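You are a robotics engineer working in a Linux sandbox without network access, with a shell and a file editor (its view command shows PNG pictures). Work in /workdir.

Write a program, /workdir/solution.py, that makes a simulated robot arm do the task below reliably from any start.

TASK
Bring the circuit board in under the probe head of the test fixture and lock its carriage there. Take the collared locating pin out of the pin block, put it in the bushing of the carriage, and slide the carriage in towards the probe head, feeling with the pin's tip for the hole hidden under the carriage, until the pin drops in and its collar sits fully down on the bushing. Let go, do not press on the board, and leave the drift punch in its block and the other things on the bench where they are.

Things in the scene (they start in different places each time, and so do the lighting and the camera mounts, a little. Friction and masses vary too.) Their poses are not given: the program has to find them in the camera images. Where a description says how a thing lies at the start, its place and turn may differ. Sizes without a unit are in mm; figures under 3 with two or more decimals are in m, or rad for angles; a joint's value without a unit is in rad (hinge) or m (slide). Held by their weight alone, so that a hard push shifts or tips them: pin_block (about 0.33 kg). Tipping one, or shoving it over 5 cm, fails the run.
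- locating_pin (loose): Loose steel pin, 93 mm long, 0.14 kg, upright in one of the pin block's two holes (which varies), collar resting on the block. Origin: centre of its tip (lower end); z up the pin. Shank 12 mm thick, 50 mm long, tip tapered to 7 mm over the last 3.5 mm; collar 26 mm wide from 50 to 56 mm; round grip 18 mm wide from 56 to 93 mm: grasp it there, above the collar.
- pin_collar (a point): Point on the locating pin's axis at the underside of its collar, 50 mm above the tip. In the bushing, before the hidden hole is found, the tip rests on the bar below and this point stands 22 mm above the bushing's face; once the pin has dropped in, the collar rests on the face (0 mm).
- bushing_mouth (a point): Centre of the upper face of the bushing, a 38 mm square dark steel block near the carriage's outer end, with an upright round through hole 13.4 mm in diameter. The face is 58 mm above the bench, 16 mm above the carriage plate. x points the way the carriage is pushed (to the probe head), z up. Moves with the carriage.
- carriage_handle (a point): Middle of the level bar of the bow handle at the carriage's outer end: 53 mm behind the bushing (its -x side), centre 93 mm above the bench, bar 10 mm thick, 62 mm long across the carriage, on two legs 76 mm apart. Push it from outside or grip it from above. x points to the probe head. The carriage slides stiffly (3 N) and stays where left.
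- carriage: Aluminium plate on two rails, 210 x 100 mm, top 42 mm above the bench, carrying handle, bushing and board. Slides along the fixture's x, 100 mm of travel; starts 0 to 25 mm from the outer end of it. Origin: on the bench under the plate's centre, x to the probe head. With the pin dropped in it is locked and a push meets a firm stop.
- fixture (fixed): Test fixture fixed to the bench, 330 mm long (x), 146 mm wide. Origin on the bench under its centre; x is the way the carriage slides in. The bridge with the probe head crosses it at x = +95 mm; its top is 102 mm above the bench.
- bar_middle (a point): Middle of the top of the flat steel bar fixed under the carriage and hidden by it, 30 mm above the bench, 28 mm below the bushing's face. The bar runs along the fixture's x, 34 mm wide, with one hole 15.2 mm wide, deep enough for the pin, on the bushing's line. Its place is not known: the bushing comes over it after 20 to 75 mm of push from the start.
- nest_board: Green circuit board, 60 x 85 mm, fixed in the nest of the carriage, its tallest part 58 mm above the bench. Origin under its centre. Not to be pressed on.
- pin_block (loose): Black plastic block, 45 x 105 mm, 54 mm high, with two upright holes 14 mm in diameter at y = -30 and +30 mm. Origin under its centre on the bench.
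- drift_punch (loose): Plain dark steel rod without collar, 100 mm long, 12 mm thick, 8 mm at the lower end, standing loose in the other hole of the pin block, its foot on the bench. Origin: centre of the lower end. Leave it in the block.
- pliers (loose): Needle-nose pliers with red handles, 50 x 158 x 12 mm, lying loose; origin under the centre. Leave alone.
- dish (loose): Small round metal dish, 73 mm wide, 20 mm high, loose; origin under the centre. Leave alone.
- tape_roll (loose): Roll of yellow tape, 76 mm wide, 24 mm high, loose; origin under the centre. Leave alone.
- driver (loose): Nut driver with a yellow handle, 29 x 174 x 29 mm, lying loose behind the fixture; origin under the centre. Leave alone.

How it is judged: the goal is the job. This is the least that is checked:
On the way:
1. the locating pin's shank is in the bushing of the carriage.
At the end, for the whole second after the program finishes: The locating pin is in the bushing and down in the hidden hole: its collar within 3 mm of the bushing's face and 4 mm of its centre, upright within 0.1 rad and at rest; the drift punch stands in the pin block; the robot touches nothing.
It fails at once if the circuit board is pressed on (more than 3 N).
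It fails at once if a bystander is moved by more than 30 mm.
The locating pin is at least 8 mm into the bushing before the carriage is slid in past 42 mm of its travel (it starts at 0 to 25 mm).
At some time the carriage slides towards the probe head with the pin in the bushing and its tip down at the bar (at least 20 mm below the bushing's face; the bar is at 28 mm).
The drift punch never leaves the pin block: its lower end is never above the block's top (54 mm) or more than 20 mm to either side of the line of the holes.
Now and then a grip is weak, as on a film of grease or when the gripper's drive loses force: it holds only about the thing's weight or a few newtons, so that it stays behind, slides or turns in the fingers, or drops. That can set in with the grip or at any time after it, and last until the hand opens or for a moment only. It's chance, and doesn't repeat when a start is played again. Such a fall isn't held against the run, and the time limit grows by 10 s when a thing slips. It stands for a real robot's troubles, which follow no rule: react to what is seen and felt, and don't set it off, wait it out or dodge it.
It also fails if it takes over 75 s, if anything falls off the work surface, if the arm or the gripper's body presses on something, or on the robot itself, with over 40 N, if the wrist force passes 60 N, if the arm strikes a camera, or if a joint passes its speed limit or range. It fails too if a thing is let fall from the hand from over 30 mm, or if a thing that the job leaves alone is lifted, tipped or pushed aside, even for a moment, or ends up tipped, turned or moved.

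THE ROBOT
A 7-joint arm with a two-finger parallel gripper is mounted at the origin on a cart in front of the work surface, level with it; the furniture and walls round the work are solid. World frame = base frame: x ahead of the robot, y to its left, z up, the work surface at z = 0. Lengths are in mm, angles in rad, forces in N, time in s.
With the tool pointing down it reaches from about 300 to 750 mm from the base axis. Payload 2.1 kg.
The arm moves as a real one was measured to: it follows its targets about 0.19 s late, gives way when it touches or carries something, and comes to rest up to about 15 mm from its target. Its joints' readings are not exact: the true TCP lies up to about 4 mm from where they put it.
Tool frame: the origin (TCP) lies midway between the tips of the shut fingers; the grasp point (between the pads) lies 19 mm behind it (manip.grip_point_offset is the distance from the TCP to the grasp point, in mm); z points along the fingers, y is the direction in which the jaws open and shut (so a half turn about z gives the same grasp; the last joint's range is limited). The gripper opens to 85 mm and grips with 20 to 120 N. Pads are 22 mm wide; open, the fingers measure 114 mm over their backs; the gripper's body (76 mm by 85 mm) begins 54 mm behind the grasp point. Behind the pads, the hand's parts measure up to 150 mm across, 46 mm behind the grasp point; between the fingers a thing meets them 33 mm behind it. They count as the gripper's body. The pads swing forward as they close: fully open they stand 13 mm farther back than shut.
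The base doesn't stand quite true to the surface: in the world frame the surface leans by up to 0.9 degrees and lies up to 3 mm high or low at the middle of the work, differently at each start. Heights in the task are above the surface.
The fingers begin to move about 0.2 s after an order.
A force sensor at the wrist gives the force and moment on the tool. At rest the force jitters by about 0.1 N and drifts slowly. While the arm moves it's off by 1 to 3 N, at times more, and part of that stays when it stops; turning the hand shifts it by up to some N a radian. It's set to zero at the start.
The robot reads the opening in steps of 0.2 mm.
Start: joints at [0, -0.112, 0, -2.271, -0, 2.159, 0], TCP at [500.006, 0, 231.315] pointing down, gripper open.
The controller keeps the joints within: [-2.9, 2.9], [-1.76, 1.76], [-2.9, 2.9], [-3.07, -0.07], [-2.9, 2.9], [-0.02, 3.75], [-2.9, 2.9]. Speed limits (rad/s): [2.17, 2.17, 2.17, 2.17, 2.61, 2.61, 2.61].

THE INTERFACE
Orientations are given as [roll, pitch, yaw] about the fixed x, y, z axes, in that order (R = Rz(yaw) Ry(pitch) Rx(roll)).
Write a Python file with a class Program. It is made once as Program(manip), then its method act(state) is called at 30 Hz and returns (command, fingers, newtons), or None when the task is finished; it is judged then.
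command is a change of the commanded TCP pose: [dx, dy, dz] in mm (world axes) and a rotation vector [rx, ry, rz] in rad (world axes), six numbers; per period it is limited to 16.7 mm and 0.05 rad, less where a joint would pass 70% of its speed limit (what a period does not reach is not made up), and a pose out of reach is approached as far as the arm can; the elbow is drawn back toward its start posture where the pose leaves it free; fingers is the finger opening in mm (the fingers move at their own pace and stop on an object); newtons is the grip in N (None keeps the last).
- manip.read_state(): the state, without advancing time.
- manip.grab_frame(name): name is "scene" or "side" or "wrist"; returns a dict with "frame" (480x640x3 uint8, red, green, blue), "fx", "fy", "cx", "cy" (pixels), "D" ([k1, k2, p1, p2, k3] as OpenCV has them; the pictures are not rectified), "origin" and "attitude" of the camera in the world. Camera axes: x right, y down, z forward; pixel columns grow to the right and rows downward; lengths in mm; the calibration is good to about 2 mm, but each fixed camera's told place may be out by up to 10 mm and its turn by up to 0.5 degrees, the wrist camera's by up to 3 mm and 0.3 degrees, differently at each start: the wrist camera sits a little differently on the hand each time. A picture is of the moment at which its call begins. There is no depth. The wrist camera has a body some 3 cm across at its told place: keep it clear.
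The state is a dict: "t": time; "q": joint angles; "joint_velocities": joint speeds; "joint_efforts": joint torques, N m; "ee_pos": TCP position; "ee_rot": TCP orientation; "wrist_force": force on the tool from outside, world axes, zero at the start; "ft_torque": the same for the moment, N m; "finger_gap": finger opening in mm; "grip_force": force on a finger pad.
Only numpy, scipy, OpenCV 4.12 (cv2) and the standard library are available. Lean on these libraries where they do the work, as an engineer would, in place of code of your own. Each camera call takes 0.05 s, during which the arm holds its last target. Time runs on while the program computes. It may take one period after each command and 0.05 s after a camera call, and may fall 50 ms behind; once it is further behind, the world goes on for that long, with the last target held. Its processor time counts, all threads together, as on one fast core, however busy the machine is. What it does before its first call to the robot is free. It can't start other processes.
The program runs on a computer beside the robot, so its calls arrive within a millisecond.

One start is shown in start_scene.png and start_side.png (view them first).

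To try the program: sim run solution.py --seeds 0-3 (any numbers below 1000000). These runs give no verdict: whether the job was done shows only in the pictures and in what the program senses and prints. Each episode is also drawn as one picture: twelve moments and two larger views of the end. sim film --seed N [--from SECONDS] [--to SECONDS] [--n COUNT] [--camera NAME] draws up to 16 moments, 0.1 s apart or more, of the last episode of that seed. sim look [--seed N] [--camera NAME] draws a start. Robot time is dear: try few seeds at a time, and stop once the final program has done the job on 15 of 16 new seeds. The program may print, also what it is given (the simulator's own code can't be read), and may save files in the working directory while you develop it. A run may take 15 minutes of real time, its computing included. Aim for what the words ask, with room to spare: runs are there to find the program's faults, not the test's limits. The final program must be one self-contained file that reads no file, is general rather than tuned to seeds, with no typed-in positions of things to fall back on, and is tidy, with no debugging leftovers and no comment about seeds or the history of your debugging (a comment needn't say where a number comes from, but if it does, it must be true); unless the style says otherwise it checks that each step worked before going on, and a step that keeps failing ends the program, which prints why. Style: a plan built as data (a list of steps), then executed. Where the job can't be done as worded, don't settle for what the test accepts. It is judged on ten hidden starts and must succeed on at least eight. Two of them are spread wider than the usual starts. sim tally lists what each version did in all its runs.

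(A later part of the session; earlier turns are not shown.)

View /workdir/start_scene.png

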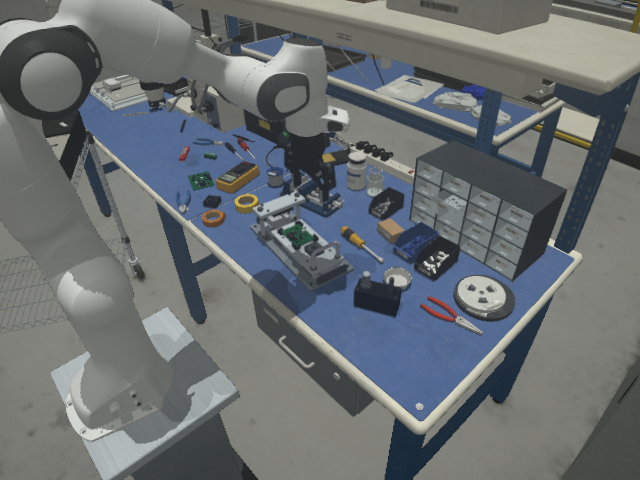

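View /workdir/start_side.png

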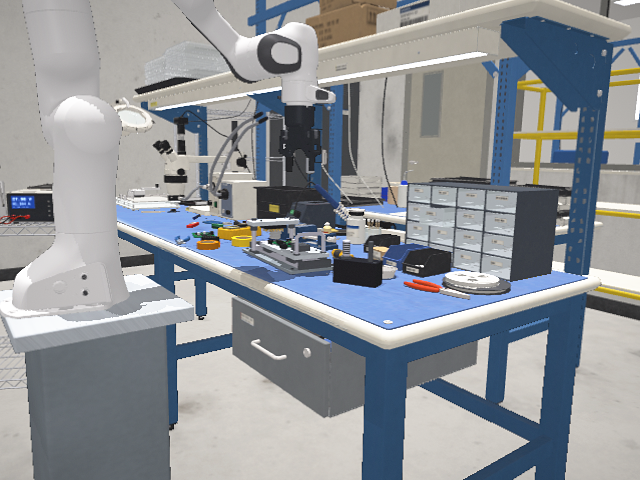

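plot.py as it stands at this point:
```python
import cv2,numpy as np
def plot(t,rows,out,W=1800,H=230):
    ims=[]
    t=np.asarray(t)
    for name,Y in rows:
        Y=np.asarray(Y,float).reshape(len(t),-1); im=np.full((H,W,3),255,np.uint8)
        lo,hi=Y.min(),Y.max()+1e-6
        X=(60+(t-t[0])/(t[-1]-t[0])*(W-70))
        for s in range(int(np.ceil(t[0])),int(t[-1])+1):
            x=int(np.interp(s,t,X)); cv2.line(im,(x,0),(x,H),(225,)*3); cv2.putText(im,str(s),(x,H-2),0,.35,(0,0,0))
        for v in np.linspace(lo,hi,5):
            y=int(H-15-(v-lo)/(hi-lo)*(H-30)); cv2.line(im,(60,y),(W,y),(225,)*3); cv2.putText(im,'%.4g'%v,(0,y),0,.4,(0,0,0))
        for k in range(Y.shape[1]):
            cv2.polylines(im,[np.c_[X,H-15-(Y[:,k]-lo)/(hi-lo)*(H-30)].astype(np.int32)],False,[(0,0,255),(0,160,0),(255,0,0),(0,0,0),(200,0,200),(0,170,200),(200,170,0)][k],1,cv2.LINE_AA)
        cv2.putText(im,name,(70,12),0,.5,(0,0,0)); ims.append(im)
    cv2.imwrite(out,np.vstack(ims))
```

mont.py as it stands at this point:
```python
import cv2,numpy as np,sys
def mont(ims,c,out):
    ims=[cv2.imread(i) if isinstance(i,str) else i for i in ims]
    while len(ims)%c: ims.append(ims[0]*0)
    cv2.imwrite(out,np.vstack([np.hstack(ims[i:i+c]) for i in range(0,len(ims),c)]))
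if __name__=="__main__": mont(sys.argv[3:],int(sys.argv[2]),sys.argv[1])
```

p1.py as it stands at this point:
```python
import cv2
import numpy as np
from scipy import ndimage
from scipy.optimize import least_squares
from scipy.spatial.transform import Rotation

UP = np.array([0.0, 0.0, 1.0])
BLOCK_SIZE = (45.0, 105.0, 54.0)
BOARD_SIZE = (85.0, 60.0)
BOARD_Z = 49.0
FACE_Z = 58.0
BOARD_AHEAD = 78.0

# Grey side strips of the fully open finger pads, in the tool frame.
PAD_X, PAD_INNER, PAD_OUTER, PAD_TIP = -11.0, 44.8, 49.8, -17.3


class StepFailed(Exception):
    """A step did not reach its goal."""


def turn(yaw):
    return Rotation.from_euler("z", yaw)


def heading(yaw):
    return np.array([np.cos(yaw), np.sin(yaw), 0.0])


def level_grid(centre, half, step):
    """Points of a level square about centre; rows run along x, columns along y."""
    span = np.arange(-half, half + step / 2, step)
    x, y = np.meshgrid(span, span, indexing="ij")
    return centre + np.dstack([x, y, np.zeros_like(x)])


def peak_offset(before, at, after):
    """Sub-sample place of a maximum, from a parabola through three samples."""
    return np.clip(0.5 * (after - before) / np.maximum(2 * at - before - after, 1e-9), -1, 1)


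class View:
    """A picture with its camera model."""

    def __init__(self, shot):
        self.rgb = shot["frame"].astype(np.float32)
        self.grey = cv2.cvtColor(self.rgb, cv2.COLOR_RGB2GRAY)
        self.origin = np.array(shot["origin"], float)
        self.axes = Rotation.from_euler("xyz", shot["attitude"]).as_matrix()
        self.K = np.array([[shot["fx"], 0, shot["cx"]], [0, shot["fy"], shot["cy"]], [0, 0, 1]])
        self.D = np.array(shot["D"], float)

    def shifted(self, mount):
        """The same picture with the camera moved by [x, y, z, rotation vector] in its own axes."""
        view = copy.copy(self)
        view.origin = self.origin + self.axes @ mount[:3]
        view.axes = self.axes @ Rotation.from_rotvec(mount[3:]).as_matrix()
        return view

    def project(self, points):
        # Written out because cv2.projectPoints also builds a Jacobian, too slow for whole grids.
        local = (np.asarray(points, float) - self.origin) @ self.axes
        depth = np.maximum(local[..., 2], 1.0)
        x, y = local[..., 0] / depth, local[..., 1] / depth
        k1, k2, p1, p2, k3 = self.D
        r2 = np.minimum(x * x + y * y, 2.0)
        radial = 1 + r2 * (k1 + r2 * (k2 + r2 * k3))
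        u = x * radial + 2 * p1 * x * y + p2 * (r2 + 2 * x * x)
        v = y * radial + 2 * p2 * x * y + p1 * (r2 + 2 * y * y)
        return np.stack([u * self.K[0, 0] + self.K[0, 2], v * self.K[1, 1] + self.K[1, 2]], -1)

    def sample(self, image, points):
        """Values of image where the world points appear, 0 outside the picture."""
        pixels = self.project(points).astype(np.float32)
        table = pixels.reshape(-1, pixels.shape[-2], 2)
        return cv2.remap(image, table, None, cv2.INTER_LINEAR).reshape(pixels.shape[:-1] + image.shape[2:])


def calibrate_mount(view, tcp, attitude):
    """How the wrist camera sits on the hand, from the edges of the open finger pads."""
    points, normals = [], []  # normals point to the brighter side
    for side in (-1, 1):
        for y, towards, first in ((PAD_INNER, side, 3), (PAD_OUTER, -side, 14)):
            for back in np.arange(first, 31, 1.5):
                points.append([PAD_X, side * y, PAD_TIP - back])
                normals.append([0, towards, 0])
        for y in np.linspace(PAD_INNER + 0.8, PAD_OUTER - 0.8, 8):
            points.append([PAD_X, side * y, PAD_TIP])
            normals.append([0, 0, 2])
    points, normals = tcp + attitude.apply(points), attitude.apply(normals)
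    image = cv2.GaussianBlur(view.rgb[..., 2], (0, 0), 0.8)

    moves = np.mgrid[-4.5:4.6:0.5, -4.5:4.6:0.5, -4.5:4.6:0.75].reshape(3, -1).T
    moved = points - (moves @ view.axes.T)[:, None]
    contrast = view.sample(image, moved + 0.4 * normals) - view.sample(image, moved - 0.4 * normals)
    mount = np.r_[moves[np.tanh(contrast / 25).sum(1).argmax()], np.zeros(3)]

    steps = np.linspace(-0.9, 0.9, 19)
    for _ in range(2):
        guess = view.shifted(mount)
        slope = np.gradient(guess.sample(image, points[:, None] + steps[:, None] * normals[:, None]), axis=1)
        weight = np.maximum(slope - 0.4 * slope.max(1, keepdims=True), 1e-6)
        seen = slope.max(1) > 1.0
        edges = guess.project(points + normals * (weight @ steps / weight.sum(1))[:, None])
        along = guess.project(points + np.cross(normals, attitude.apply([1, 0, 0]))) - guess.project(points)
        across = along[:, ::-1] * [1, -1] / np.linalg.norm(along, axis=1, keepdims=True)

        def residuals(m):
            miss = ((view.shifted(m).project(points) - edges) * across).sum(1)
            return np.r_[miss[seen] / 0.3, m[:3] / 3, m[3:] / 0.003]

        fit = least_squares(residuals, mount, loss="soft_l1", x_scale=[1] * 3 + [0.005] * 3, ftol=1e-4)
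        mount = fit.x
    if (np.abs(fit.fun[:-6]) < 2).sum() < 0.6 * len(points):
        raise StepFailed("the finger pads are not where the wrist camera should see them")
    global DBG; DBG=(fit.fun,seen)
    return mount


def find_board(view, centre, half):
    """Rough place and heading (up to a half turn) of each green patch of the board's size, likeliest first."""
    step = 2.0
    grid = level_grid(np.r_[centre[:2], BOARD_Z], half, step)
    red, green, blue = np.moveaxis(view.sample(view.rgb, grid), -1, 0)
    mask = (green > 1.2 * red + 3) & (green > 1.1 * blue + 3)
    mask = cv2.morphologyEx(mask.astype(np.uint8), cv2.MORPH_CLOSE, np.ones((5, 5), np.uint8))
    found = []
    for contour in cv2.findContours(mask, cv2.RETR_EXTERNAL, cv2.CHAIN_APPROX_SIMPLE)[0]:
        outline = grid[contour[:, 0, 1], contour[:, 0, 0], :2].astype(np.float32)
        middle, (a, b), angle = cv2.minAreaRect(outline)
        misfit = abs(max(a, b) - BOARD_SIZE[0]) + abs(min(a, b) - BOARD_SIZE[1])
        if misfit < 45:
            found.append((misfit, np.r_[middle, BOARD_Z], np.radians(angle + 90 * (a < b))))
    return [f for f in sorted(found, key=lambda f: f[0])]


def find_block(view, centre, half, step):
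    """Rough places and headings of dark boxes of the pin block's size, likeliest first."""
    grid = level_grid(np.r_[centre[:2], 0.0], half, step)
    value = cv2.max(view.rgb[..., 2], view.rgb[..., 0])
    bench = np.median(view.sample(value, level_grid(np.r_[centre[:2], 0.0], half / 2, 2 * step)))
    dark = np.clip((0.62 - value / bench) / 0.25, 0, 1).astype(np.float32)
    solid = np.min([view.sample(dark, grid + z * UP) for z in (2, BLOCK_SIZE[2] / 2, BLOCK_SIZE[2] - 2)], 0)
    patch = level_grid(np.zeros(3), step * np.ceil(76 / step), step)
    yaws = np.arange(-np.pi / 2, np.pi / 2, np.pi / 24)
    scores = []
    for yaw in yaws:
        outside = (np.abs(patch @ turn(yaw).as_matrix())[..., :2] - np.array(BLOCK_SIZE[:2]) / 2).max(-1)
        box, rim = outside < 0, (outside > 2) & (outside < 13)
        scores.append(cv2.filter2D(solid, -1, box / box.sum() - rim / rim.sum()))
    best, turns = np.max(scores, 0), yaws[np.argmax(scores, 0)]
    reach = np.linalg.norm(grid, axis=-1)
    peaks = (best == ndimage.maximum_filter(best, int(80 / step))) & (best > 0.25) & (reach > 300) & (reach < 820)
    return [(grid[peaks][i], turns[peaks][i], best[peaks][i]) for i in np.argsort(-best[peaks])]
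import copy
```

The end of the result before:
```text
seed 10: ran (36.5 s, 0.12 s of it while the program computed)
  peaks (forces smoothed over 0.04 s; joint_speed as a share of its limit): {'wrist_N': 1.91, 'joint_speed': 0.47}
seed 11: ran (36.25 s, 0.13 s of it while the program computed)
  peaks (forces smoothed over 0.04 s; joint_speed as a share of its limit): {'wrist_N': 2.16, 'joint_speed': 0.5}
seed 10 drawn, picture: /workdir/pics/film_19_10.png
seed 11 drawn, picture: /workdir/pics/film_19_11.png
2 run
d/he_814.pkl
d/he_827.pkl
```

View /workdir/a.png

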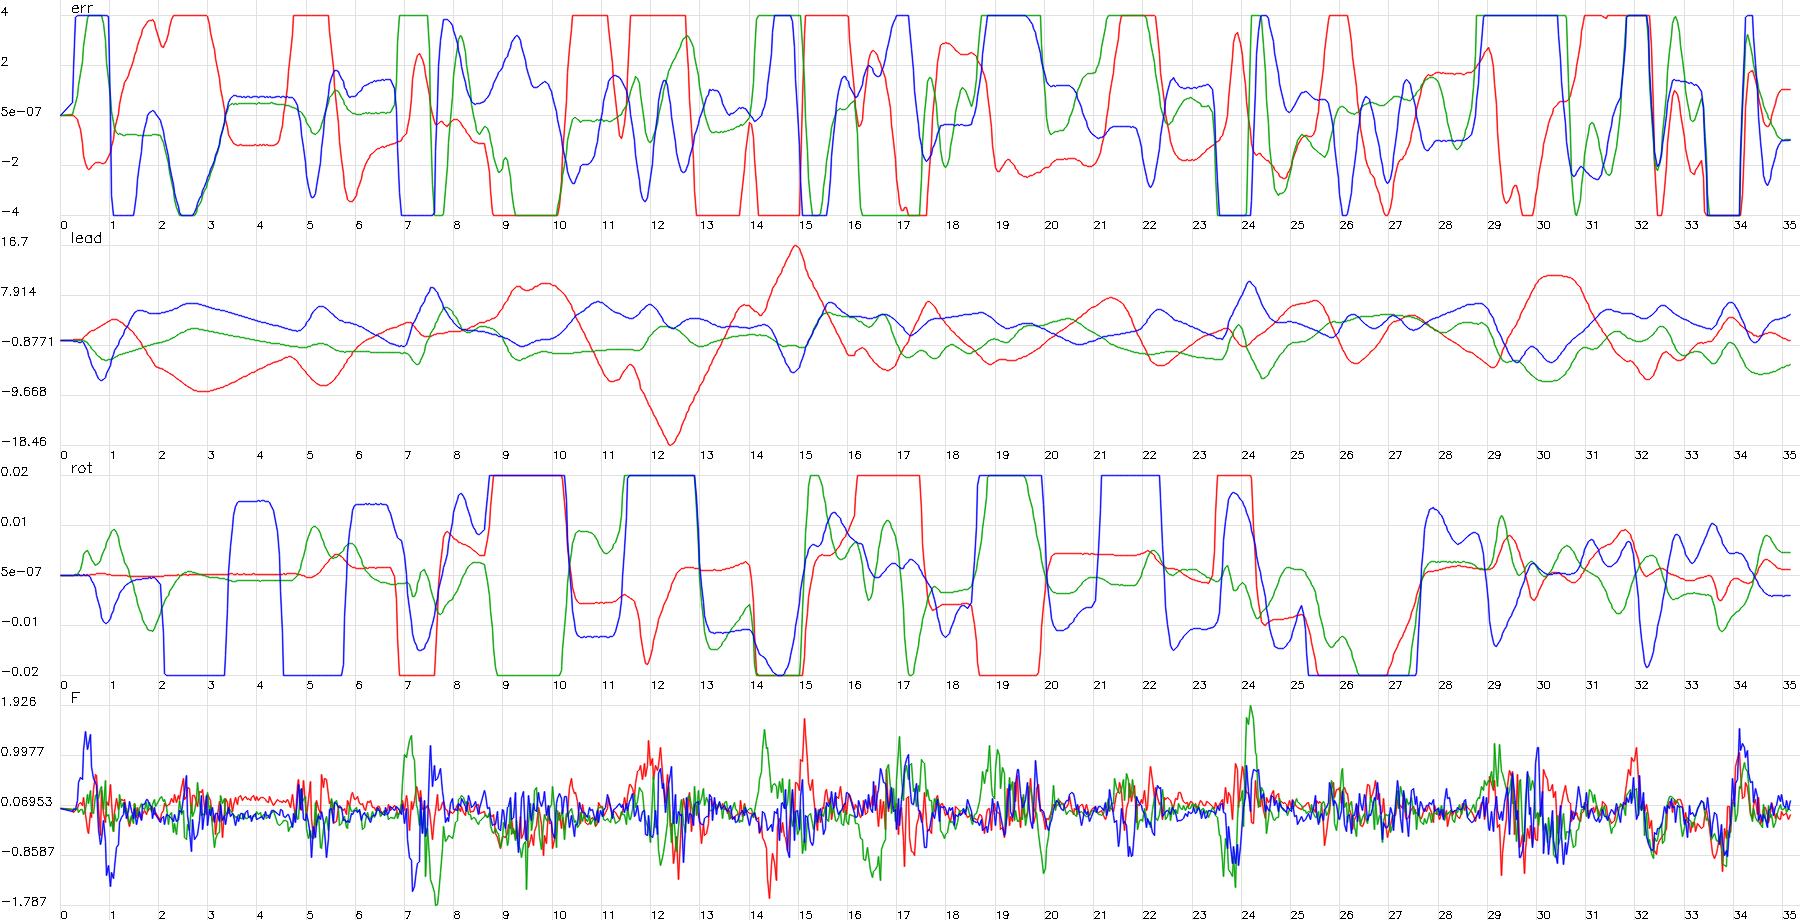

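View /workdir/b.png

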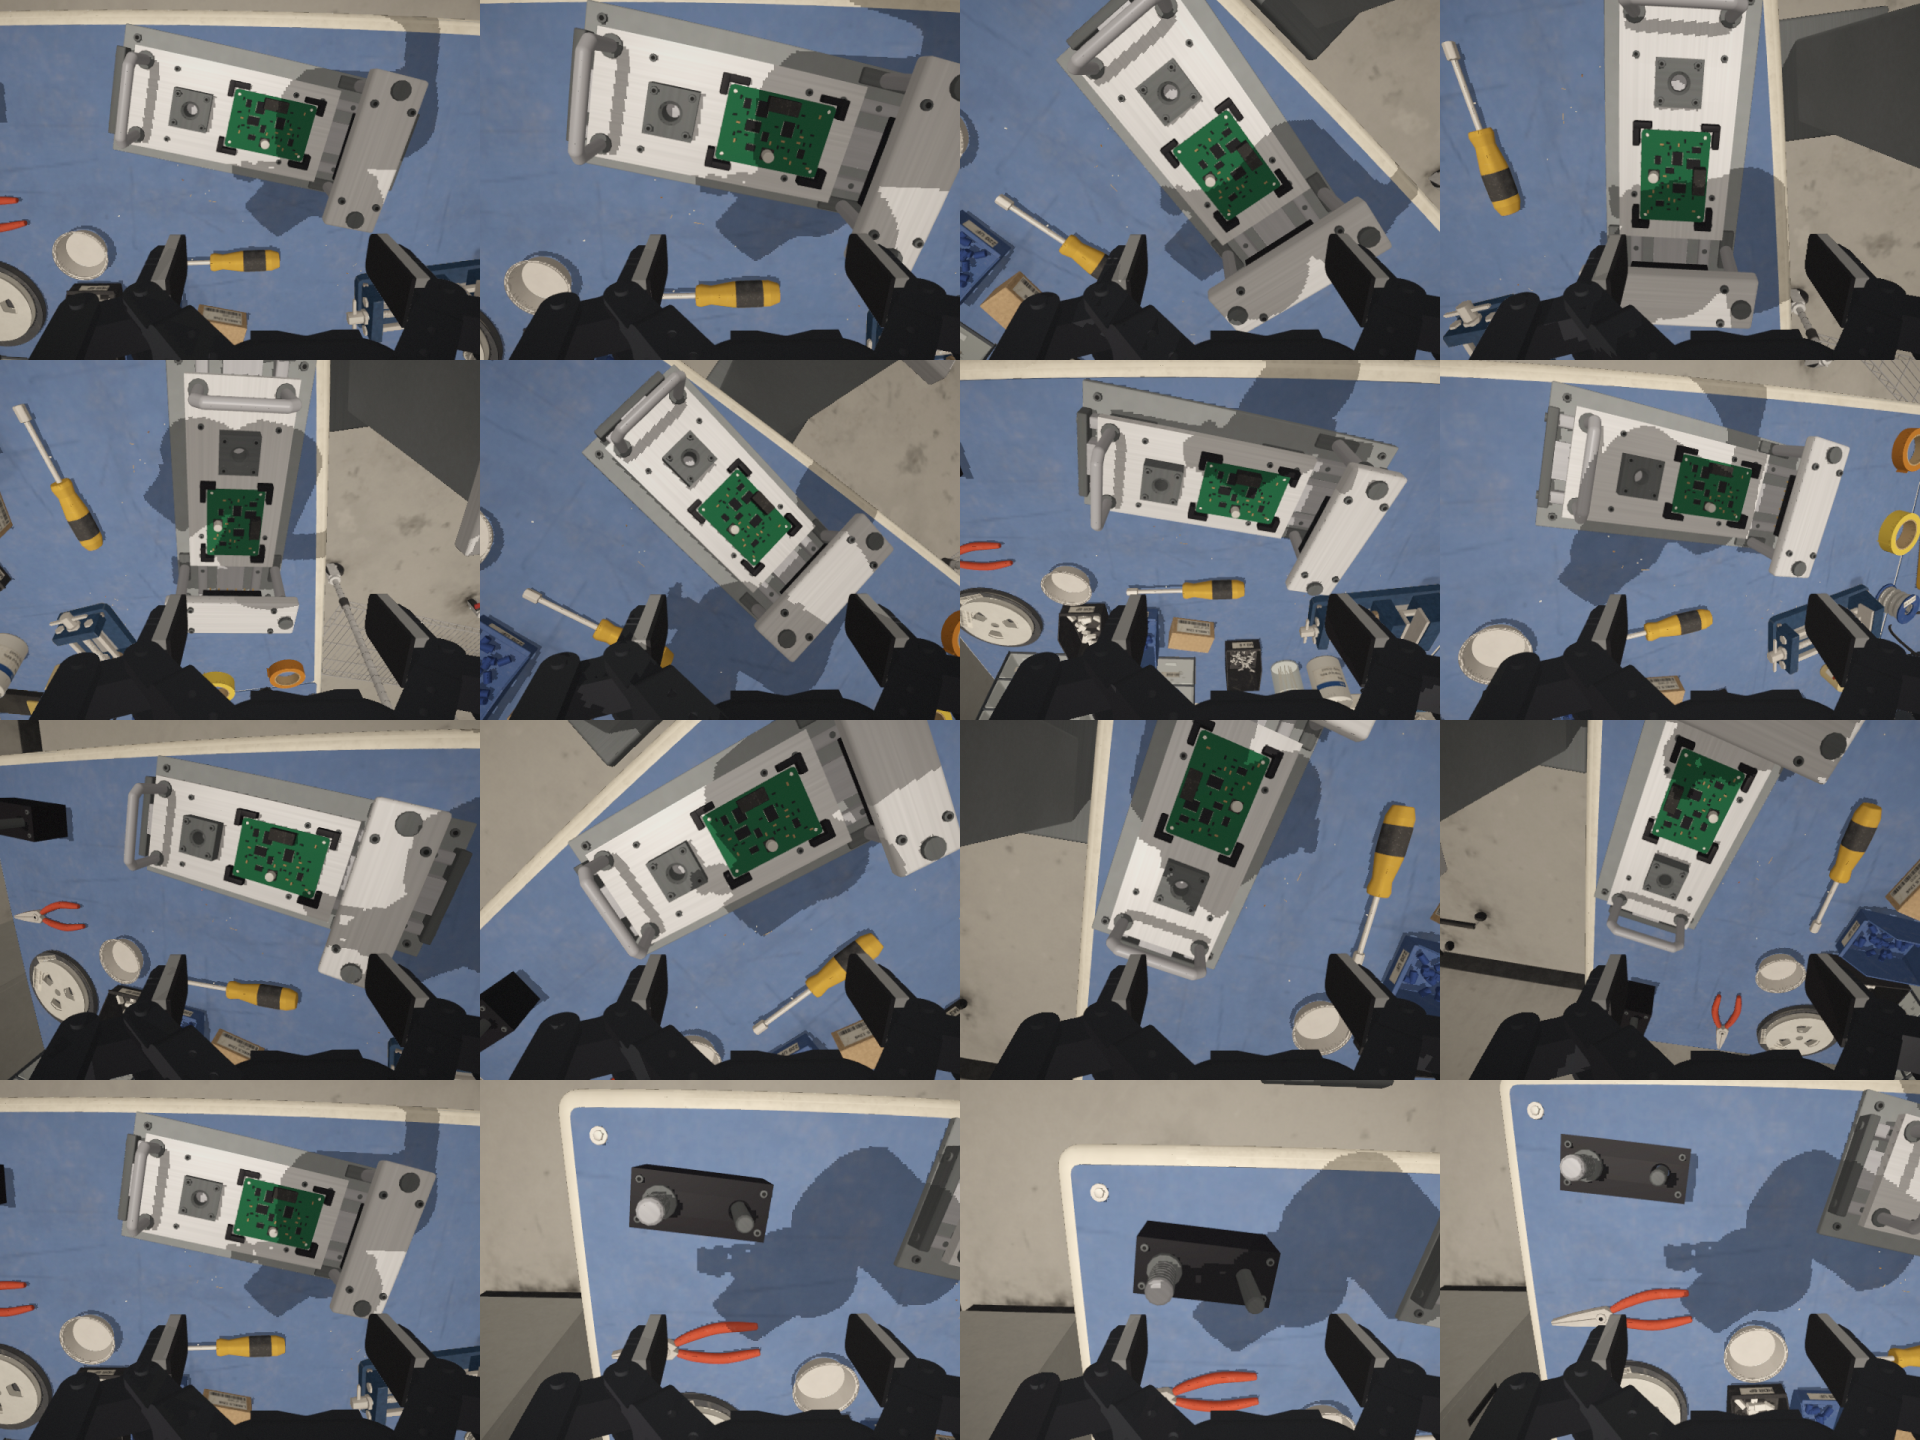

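```bash
cd /workdir; cat > kin.py <<'E'
import numpy as np
from scipy.spatial.transform import Rotation
A=[0,0,0,82.5,-82.5,0,88];Dd=[333,0,316,0,384,0,0];AL=np.array([0,-1,1,1,-1,1,1])*np.pi/2
def fk(q):
    T=np.eye(4);Z=[];O=[]
    for a,d,al,t in zip(A,Dd,AL,q):
        c,s,ca,sa=np.cos(t),np.sin(t),np.cos(al),np.sin(al)
        T=T@np.array([[c,-s,0,a],[s*ca,c*ca,-sa,-d*sa],[s*sa,c*sa,ca,d*ca],[0,0,0,1]]);Z.append(T[:3,2]);O.append(T[:3,3])
    return T,np.array(Z),np.array(O)
def jac(q,p):
    T,Z,O=fk(q);return np.r_[np.cross(Z,p-O).T,Z.T]
E
cat > id.py <<'E'
import pickle
from kin import *;from plot import *
np.set_printoptions(precision=4,suppress=True,linewidth=200)
L,F=pickle.load(open('d/ex1.pkl','rb'))
for s,c in L[::300]:
    T=fk(s['q'])[0];print(T[:3,:3].T@(s['ee_pos']-T[:3,3]),(Rotation.from_matrix(T[:3,:3]).inv()*Rotation.from_euler('xyz',s['ee_rot'])).as_rotvec())
t=np.array([s['t'] for s,c in L]);Q=np.array([s['q'] for s,c in L]);V=np.array([s['joint_velocities'] for s,c in L])
R0=Rotation.from_euler('xyz',[np.pi,0,0])
QT=np.array([s['q']+np.linalg.pinv(jac(s['q'],s['ee_pos']))@np.r_[c-s['ee_pos'],(R0*Rotation.from_euler('xyz',s['ee_rot']).inv()).as_rotvec()] for s,c in L])
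rows=[]
for j in range(7):
    acc=np.gradient(V[:,j],t);m=abs(V[:,j])>.008;best=[]
    for d in np.arange(0,.2,.01):
        e=np.interp(t-d,t,QT[:,j])-Q[:,j];X=np.c_[V[:,j],np.sign(V[:,j]),acc,t*0+1]
        c,r=np.linalg.lstsq(X[m],e[m],rcond=None)[:2];best.append((np.sqrt(r[0]/m.sum()),d,c))
    print(j,min(best,key=lambda b:b[0]))
    rows.append((str(j),np.c_[np.clip(np.interp(t-.17,t,QT[:,j])-Q[:,j],-.03,.03),np.clip(V[:,j]/5,-.01,.01)]))
plot(t,rows,'a.png',H=190)
E
python3 id.py
cat > ba.py <<'E'
import p1,pickle
from p1 import *
from mont import *
ims=[]
for k in (814,827):
    L,F,b,yaw,blk=pickle.load(open(f'd/he_{k}.pkl','rb'))
    for i,z in ((1,58),(1,42)):
        v=View(F[i][1]);y,x=np.mgrid[-60:60:.25,-150:70:.25]
        ims.append(v.sample(v.rgb,np.dstack([x,y,0*x+z-49])@turn(yaw).as_matrix().T+b)[...,::-1].astype(np.uint8))
mont(ims,2,'b.png')
E
python3 ba.py
```

View /workdir/a.png

View /workdir/b.png

```text
[ -0.   -0.  280.4] [ 0.  0. -0.]
[  0.   -0.  280.4] [0. 0. 0.]
[  0.   -0.  280.4] [ 0. -0. -0.]
[ -0.   -0.  280.4] [ 0. -0. -0.]
0 (np.float64(0.0031778088099603152), np.float64(0.15), array([ 0.0147, -0.0021,  0.0105, -0.0001]))
1 (np.float64(0.005634133091815801), np.float64(0.09), array([ 0.1601,  0.0149,  0.0126, -0.0074]))
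2 (np.float64(0.00550125309871341), np.float64(0.0), array([ 0.2088, -0.0055,  0.009 , -0.0014]))
3 (np.float64(0.006957891680815167), np.float64(0.19), array([ 0.1197,  0.0106, -0.0065,  0.0027]))
Traceback (most recent call last):
  File "/workdir/id.py", line 15, in <module>
    c,r=np.linalg.lstsq(X[m],e[m],rcond=None)[:2];best.append((np.sqrt(r[0]/m.sum()),d,c))
                                                                       ~^^^
IndexError: index 0 is out of bounds for axis 0 with size 0
```

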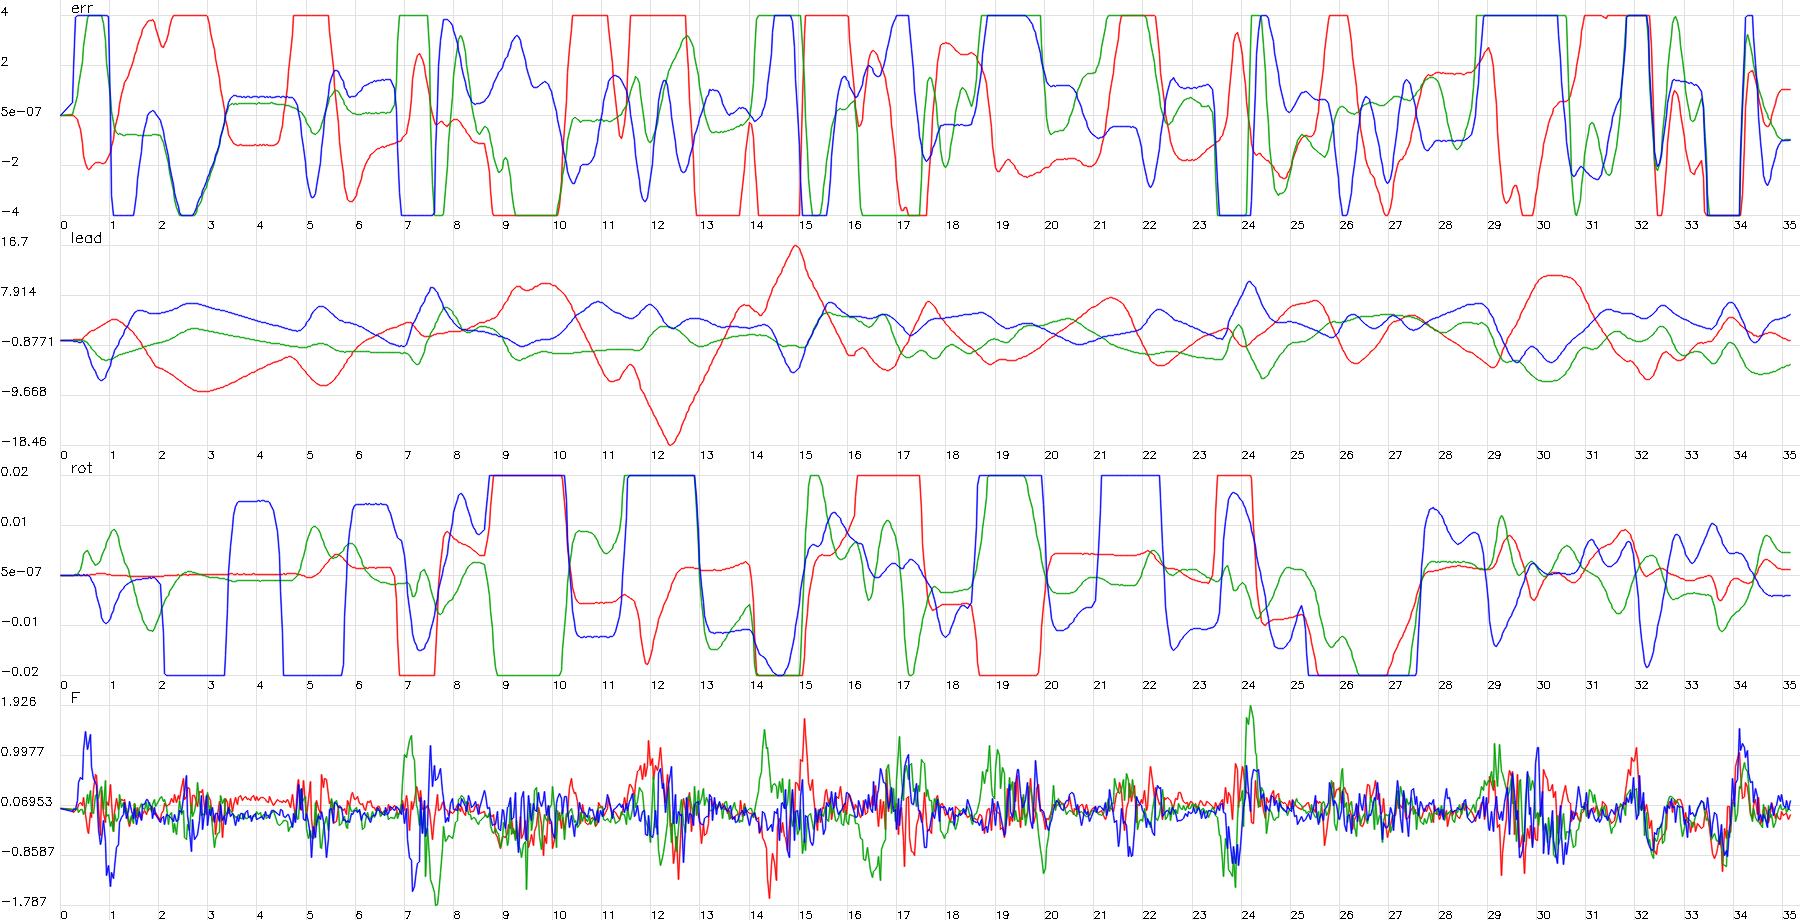

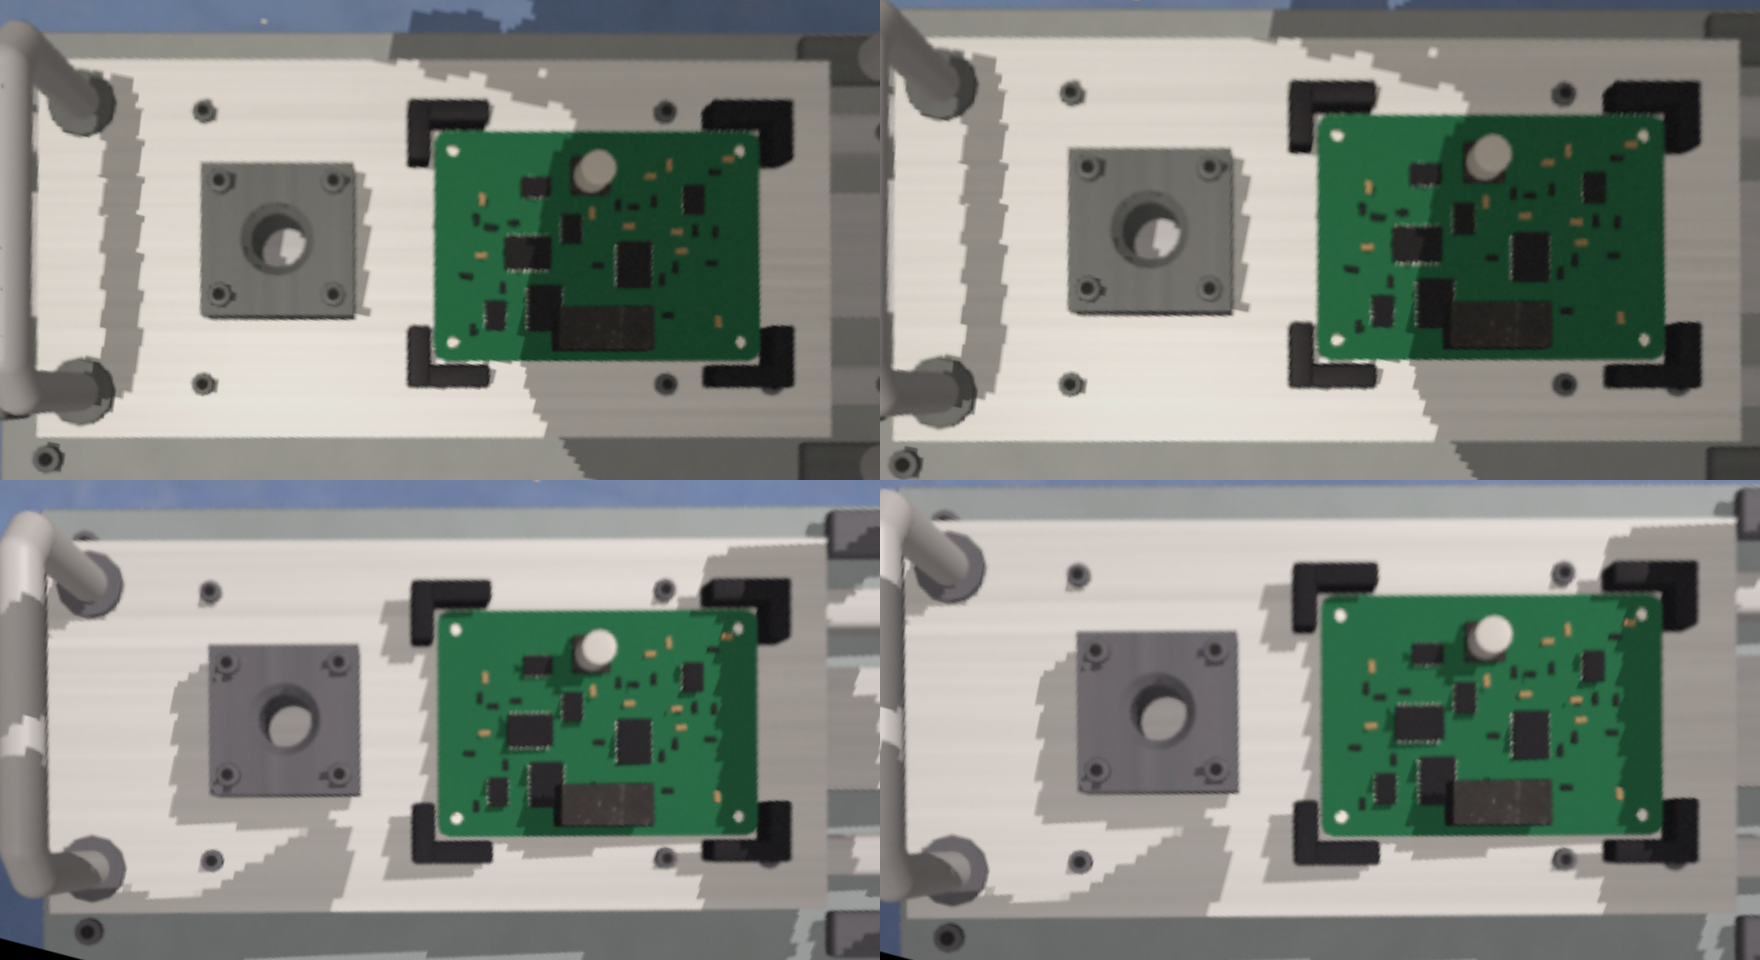

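```bash
cd /workdir; cat > id.py <<'E'
import pickle
from kin import *;from plot import *
np.set_printoptions(precision=3,suppress=True,linewidth=200)
L,F=pickle.load(open('d/ex1.pkl','rb'))
t=np.array([s['t'] for s,c in L]);Q=np.array([s['q'] for s,c in L]);V=np.array([s['joint_velocities'] for s,c in L]);E=np.array([s['joint_efforts'] for s,c in L])
R0=Rotation.from_euler('xyz',[np.pi,0,0]);S=np.array([1e-3]*3+[1]*3)
J=np.array([jac(s['q'],s['ee_pos'])*S[:,None] for s,c in L]);C=np.array([c for s,c in L])
C=np.array([np.interp(t-.17,t,C[:,k]) for k in range(3)]).T
e=np.array([np.r_[c-s['ee_pos'],(R0*Rotation.from_euler('xyz',s['ee_rot']).inv()).as_rotvec()]*S for (s,_),c in zip(L,C)])
tau=np.array([np.array([40,30,50,25,35,25,10])*(np.linalg.pinv(j)@x)+j.T@(np.array([400]*3+[15]*3)*x) for j,x in zip(J,e)])
plot(t,[(str(j),np.c_[np.clip(tau[:,j],-3,3),np.clip(V[:,j]*20,-.5,.5)]) for j in range(7)],'a.png',H=190)
E
python3 id.py
cat > ba.py <<'E'
import p1,pickle
from p1 import *
from kin import fk
np.set_printoptions(precision=2,suppress=True,linewidth=200)
def model(p):
    return np.array([[x,s*y,z] for x,y,z in[(-p[0],p[0],p[1]),(p[0],p[0],p[1]),(p[2],p[4],p[5]),(p[3],p[4],p[5]),(p[6],p[8],p[9]),(p[7],p[8],p[9])] for s in(-1,1)])
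p0=np.array([14,1.5,-20,102,36,-14.5,45,120,25,-7.]);sg=np.array([-1]*8+[1]*4)
obs=[]
for n,k in enumerate((814,827)):
    L,F,b,yaw,blk=pickle.load(open(f'd/he_{k}.pkl','rb'));o=[]
    c=b-82*heading(yaw)+9*UP
    for st,f in F[:13]:
        v=View(f);g=np.log(v.grey+10);d=cv2.GaussianBlur(g,(0,0),1.3)-cv2.GaussianBlur(g,(0,0),2.6)
        uv=v.project(turn(yaw).apply(model(p0))+c)
        sh=np.mgrid[-14:15,-14:15].reshape(2,-1).T
        sc=np.tanh(ndimage.map_coordinates(d,(uv+sh[:,None]).T[::-1],order=1).T*sg/.1).sum(1);uv=uv+sh[sc.argmax()]
        out=np.full((12,2),np.nan)
        for i,(x,y) in enumerate(uv.round().astype(int)):
            if not(5<x<634 and 5<y<474):continue
            D=d*sg[i];w=D[y-3:y+4,x-3:x+4];a,bb=np.unravel_index(w.argmax(),w.shape);y+=a-3;x+=bb-3
            if w.max()>.05 and 0<a<6 and 0<bb<6: out[i]=x+peak_offset(*D[y,x-1:x+2]),y+peak_offset(*D[y-1:y+2,x])
        o.append((st,v,out))
    obs.append((c,yaw,o))
    print('pads',np.mean([calibrate_mount(v,st['ee_pos'],Rotation.from_euler('xyz',st['ee_rot'])) for st,v,_ in o],0)*([1]*3+[1e3]*3))
for wi,wq in((1e3,1/.003),(.1,1/.003),(.1,1e6)):
  def res(x):
    r=[];M=model(p0+x[:10])
    for n,(c,yaw,o) in enumerate(obs):
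        y=x[14+19*n:];P=(Rotation.from_rotvec(y[3:6])*turn(yaw)).apply(M)+c+y[:3]
        for st,v,uv in o:
            T=fk(st['q'])[0]@np.linalg.inv(fk(st['q']+y[12:19])[0]);w=v.shifted(y[6:12]);w.K=v.K+[[x[10],0,x[11]],[0,x[10],x[12]],[0,0,0]];w.D=v.D+[x[13]/300,0,0,0,0]
            e=(w.project(P@T[:3,:3].T+T[:3,3])-uv).ravel();r.append(e[~np.isnan(e)]/.3)
        r.append(y[12:19]*wq)
    return np.concatenate(r+[x[10:14]*wi,x[1:2]*100])
  f=least_squares(res,np.zeros(52),loss='soft_l1',x_scale='jac',max_nfev=40);x=f.x
  print('med',np.median(abs(f.fun))*.3,f.cost,p0+x[:10],x[10:14])
  for n in(0,1):y=x[14+19*n:];print('  ',obs[n][0]+y[:3],y[3:6]*1e3,'mount',y[6:9],y[9:12]*1e3,y[12:19]*1e3)
  np.save(f'd/ba{wi}_{int(wq)}.npy',x)
E
python3 ba.py
```

View /workdir/a.png

```text
pads [-0.36 -0.31 -4.65  3.45  0.97 -0.31]
pads [-2.35 -1.19 -4.11  3.44 -4.07 -1.71]
med 0.08383032358622701 54.57035808202943 [ 14.     1.5  -21.   100.75  35.94 -15.13  44.37 119.29  24.97 -13.49] [-0.  0. -0. -0.]
   [454.68 -61.4   62.46] [ 6.51  9.16 10.16] mount [-1.51 -0.77 -0.95] [ -1.35   6.45 -14.58] [-0.   -1.12  0.86 -1.6   9.85  3.15 -0.  ]
   [503.   -54.1   58.17] [-5.07 -6.98 10.86] mount [-3.65 -1.34 -0.94] [ -1.02   1.88 -23.19] [-0.   -1.1   0.76 -1.34 10.08  2.68  0.01]
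med 0.08444162091871021 52.02580736798153 [ 14.01   1.5  -21.05 100.86  35.99 -15.2   44.39 119.45  25.   -13.53] [-1.73  0.71  0.4  -3.49]
   [454.75 -61.41  62.6 ] [ 6.33  9.33 10.44] mount [-1.56 -0.92  0.2 ] [ -2.97   8.34 -14.65] [ 0.   -1.3   0.84 -1.6   9.87  3.16 -0.  ]
   [503.06 -54.1   58.38] [-5.33 -6.87 11.18] mount [-3.67 -1.45  0.22] [ -2.47   3.69 -23.32] [-0.   -1.44  0.77 -1.42 10.08  2.66  0.01]
med 0.3099995027006344 957.6269461282545 [ 14.04   1.5  -21.13 100.94  36.07 -15.29  44.46 119.42  25.02 -13.55] [ 0.76 -2.74  1.08 -4.63]
   [453.92 -64.27  63.5 ] [11.46 11.2   7.36] mount [-4.52 -1.27 -2.87] [-7.11 10.61 -3.33] [-0. -0.  0.  0.  0.  0. -0.]
   [502.73 -57.2   60.1 ] [-10.65  -1.46  18.2 ] mount [-5.32 -1.34 -3.54] [ -5.73   2.63 -22.96] [-0. -0.  0.  0.  0.  0.  0.]
```

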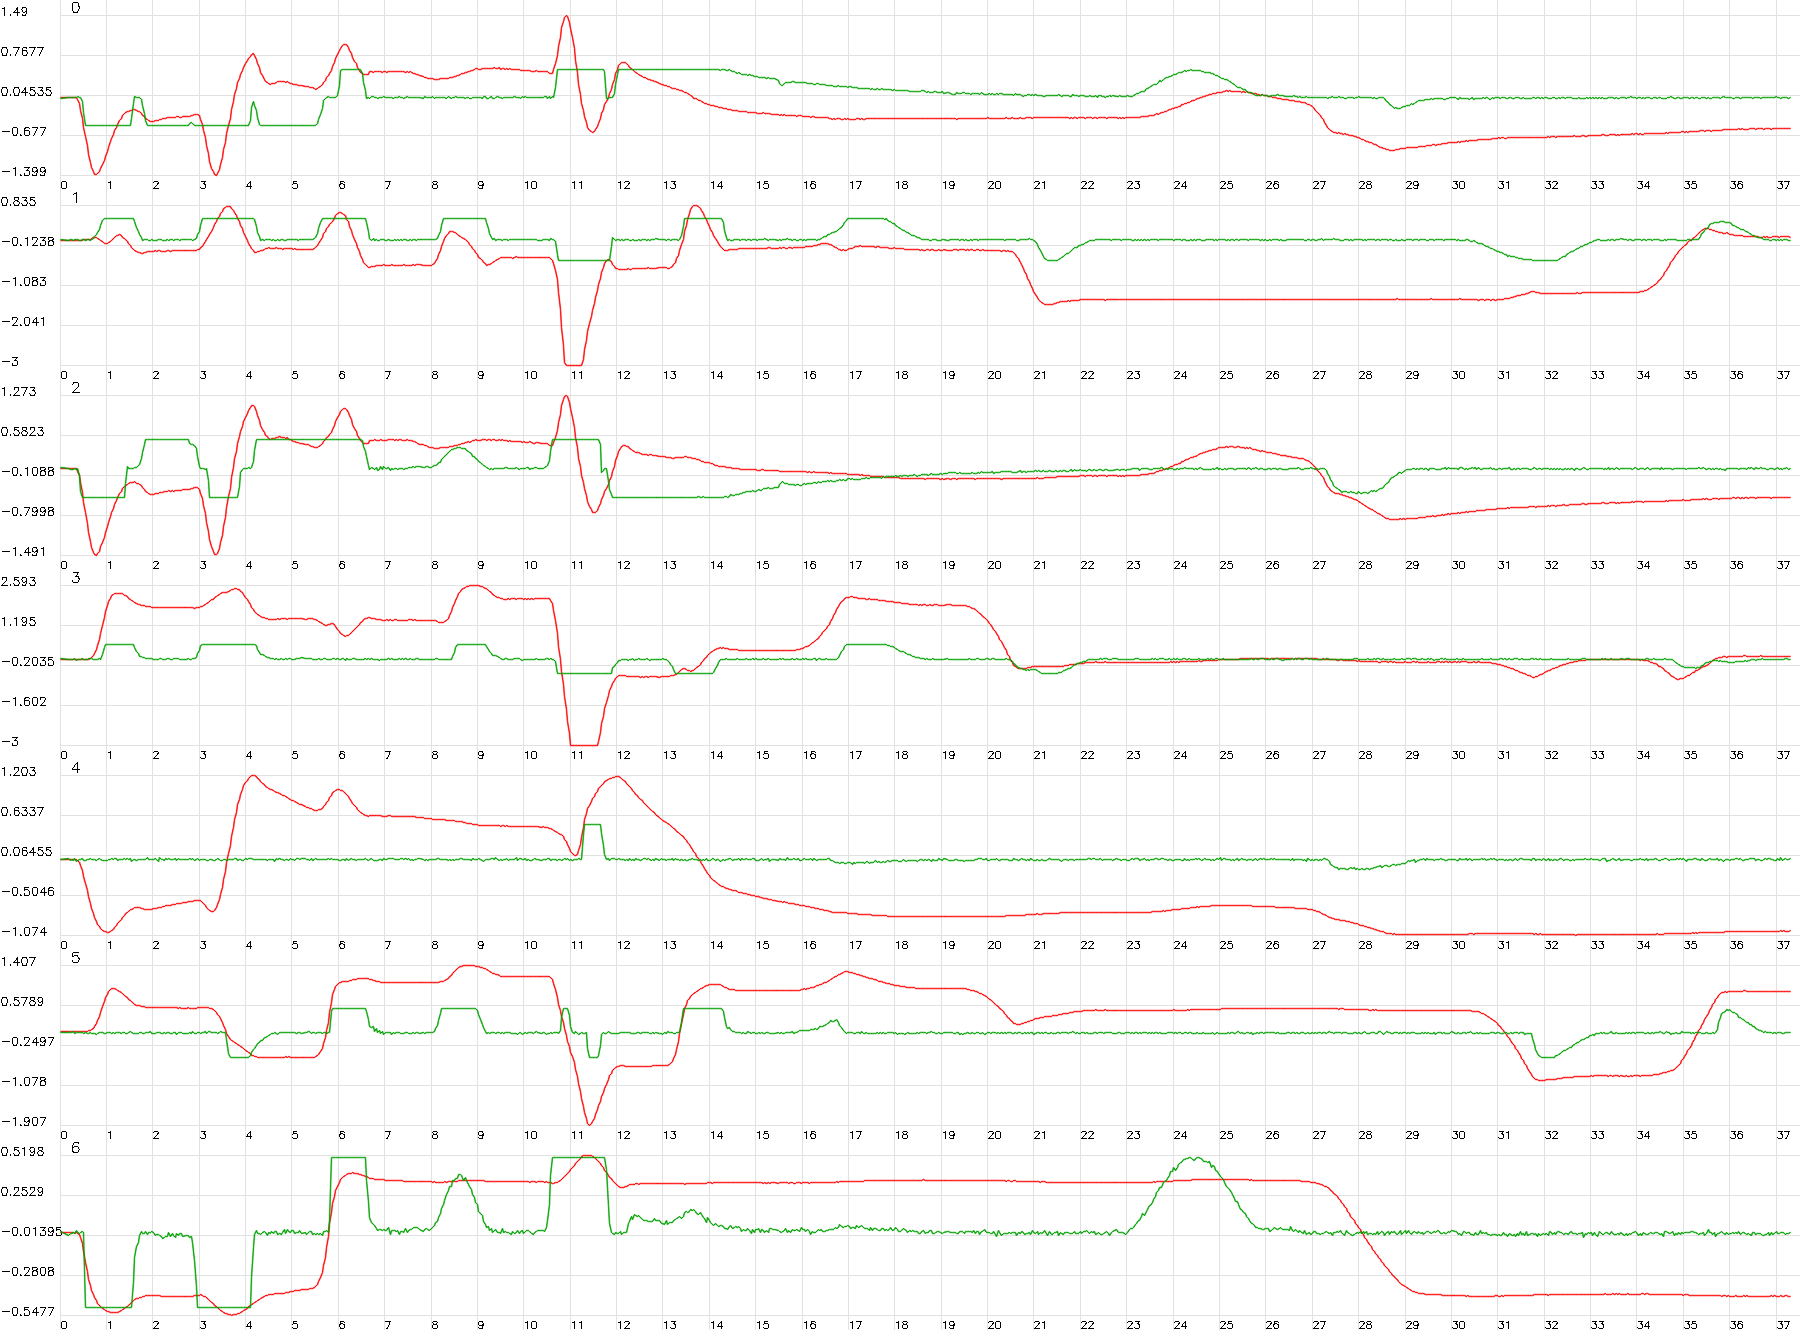

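```bash
cd /workdir; sed -i 's/global DBG; DBG=(fit.fun,seen)/global DBG,EDG; DBG=(fit.fun,seen); EDG=edges/' p1.py; cat > ba2.py <<'E'
import p1,pickle
from p1 import *
from kin import fk
from mont import *
np.set_printoptions(precision=2,suppress=True,linewidth=200)
x=np.load('d/ba1000.0_333.npy');ims=[]
def rays(w,uv):
    n=cv2.undistortPoints(np.array(uv,float).reshape(-1,1,2),w.K,w.D)[:,0];return np.c_[n,np.ones(len(n))]@w.axes.T
for n,k in enumerate((814,827)):
    L,F,b,yaw,blk=pickle.load(open(f'd/he_{k}.pkl','rb'));y=x[14+19*n:]
    st,f=F[14];R=Rotation.from_euler('xyz',st['ee_rot']);v=View(f);calibrate_mount(v,st['ee_pos'],R);w=v.shifted(y[6:12])
    def pts(a):
        Ri=(R*turn(a[0])).inv();o=Ri.apply(w.origin-st['ee_pos']);r=Ri.apply(rays(w,p1.EDG));return o+r*((-11-o[0])/r[:,:1])
    def tips(a):P=pts(a);return [P[31:39,2].mean()-P[70:,2].mean()]
    a=least_squares(tips,[0.]).x;P=pts(a);print('roll',a*1e3)
    for o in(0,39):print(np.polyfit(P[o:o+19,2]+35,P[o:o+19,1],1)*[1e3,1],P[o+19:o+31,1].mean(),P[o+31:o+39,2].mean())
    for st,f in F[13:]:
        w=View(f).shifted(y[6:12]);T=fk(st['q']+y[12:19])[0]@np.linalg.inv(fk(st['q'])[0]);w.origin=T[:3,:3]@w.origin+T[:3,3];w.axes=T[:3,:3]@w.axes
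        if st is F[13][0]: c,yw,_=find_block(w,blk,130,2)[0];O=[]
        yy,xx=np.mgrid[-40:40:.25,-70:70:.25]
        ims.append(w.sample(w.rgb,np.dstack([yy,xx,0*xx+55])@turn(yw).as_matrix().T+c)[...,::-1].astype(np.uint8))
        g=np.log(w.grey+10);d=cv2.GaussianBlur(g,(0,0),3)-cv2.GaussianBlur(g,(0,0),1.2)
        uv=w.project(turn(yw).apply([[a*15.5,b*45.5,55] for a in(-1,1) for b in(-1,1)])+c);out=[]
        for X,Y in uv.round().astype(int):
            W=d[Y-4:Y+5,X-4:X+5];a,bb=np.unravel_index(W.argmax(),W.shape);Y+=a-4;X+=bb-4;out.append([X+peak_offset(*d[Y,X-1:X+2]),Y+peak_offset(*d[Y-1:Y+2,X])])
        O.append((w,np.array(out)))
    f=least_squares(lambda p:np.concatenate([(w.project(turn(p[3]).apply([[a*p[4],b*p[5],0] for a in(-1,1) for b in(-1,1)])+p[:3])-u).ravel() for w,u in O]),[c[0],c[1],55,yw,15.5,45.5],loss='cauchy',f_scale=.3);print(f.x,f.fun)
mont(ims,3,'b.png')
E
python3 ba2.py
```

View /workdir/b.png

```text
roll [-16.21]
[  2.61 -43.97] -49.065637268686 -16.039000724090087
[-0.93 44.25] 49.30796197090664 -16.039000724090073
[ 442.74 -350.93   57.     -0.11   14.98   46.15] [ 0.1   0.01 -0.04 -0.01  0.05 -0.14  0.18 -0.04  0.54 -0.11  0.39 -0.05 -5.33  5.75 -4.13 -4.62 -0.19  0.09 -0.18  0.09 -0.42  0.35 -0.12  0.03]
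roll [-17.8]
[  3.15 -44.5 ] -49.61682991288617 -16.38408756178078
[-1.28 44.04] 49.08626254367339 -16.384087561780774
[ 437.12 -240.12   53.75    0.35   14.79   46.45] [-0.23  0.07  7.82  4.97  1.17 -1.27  4.59  4.9  -0.07  0.22  7.78  5.47  0.07 -0.52 -0.1   0.01  0.45 -0.12  2.57 -0.16 -1.59  0.08  0.02  0.07]
```

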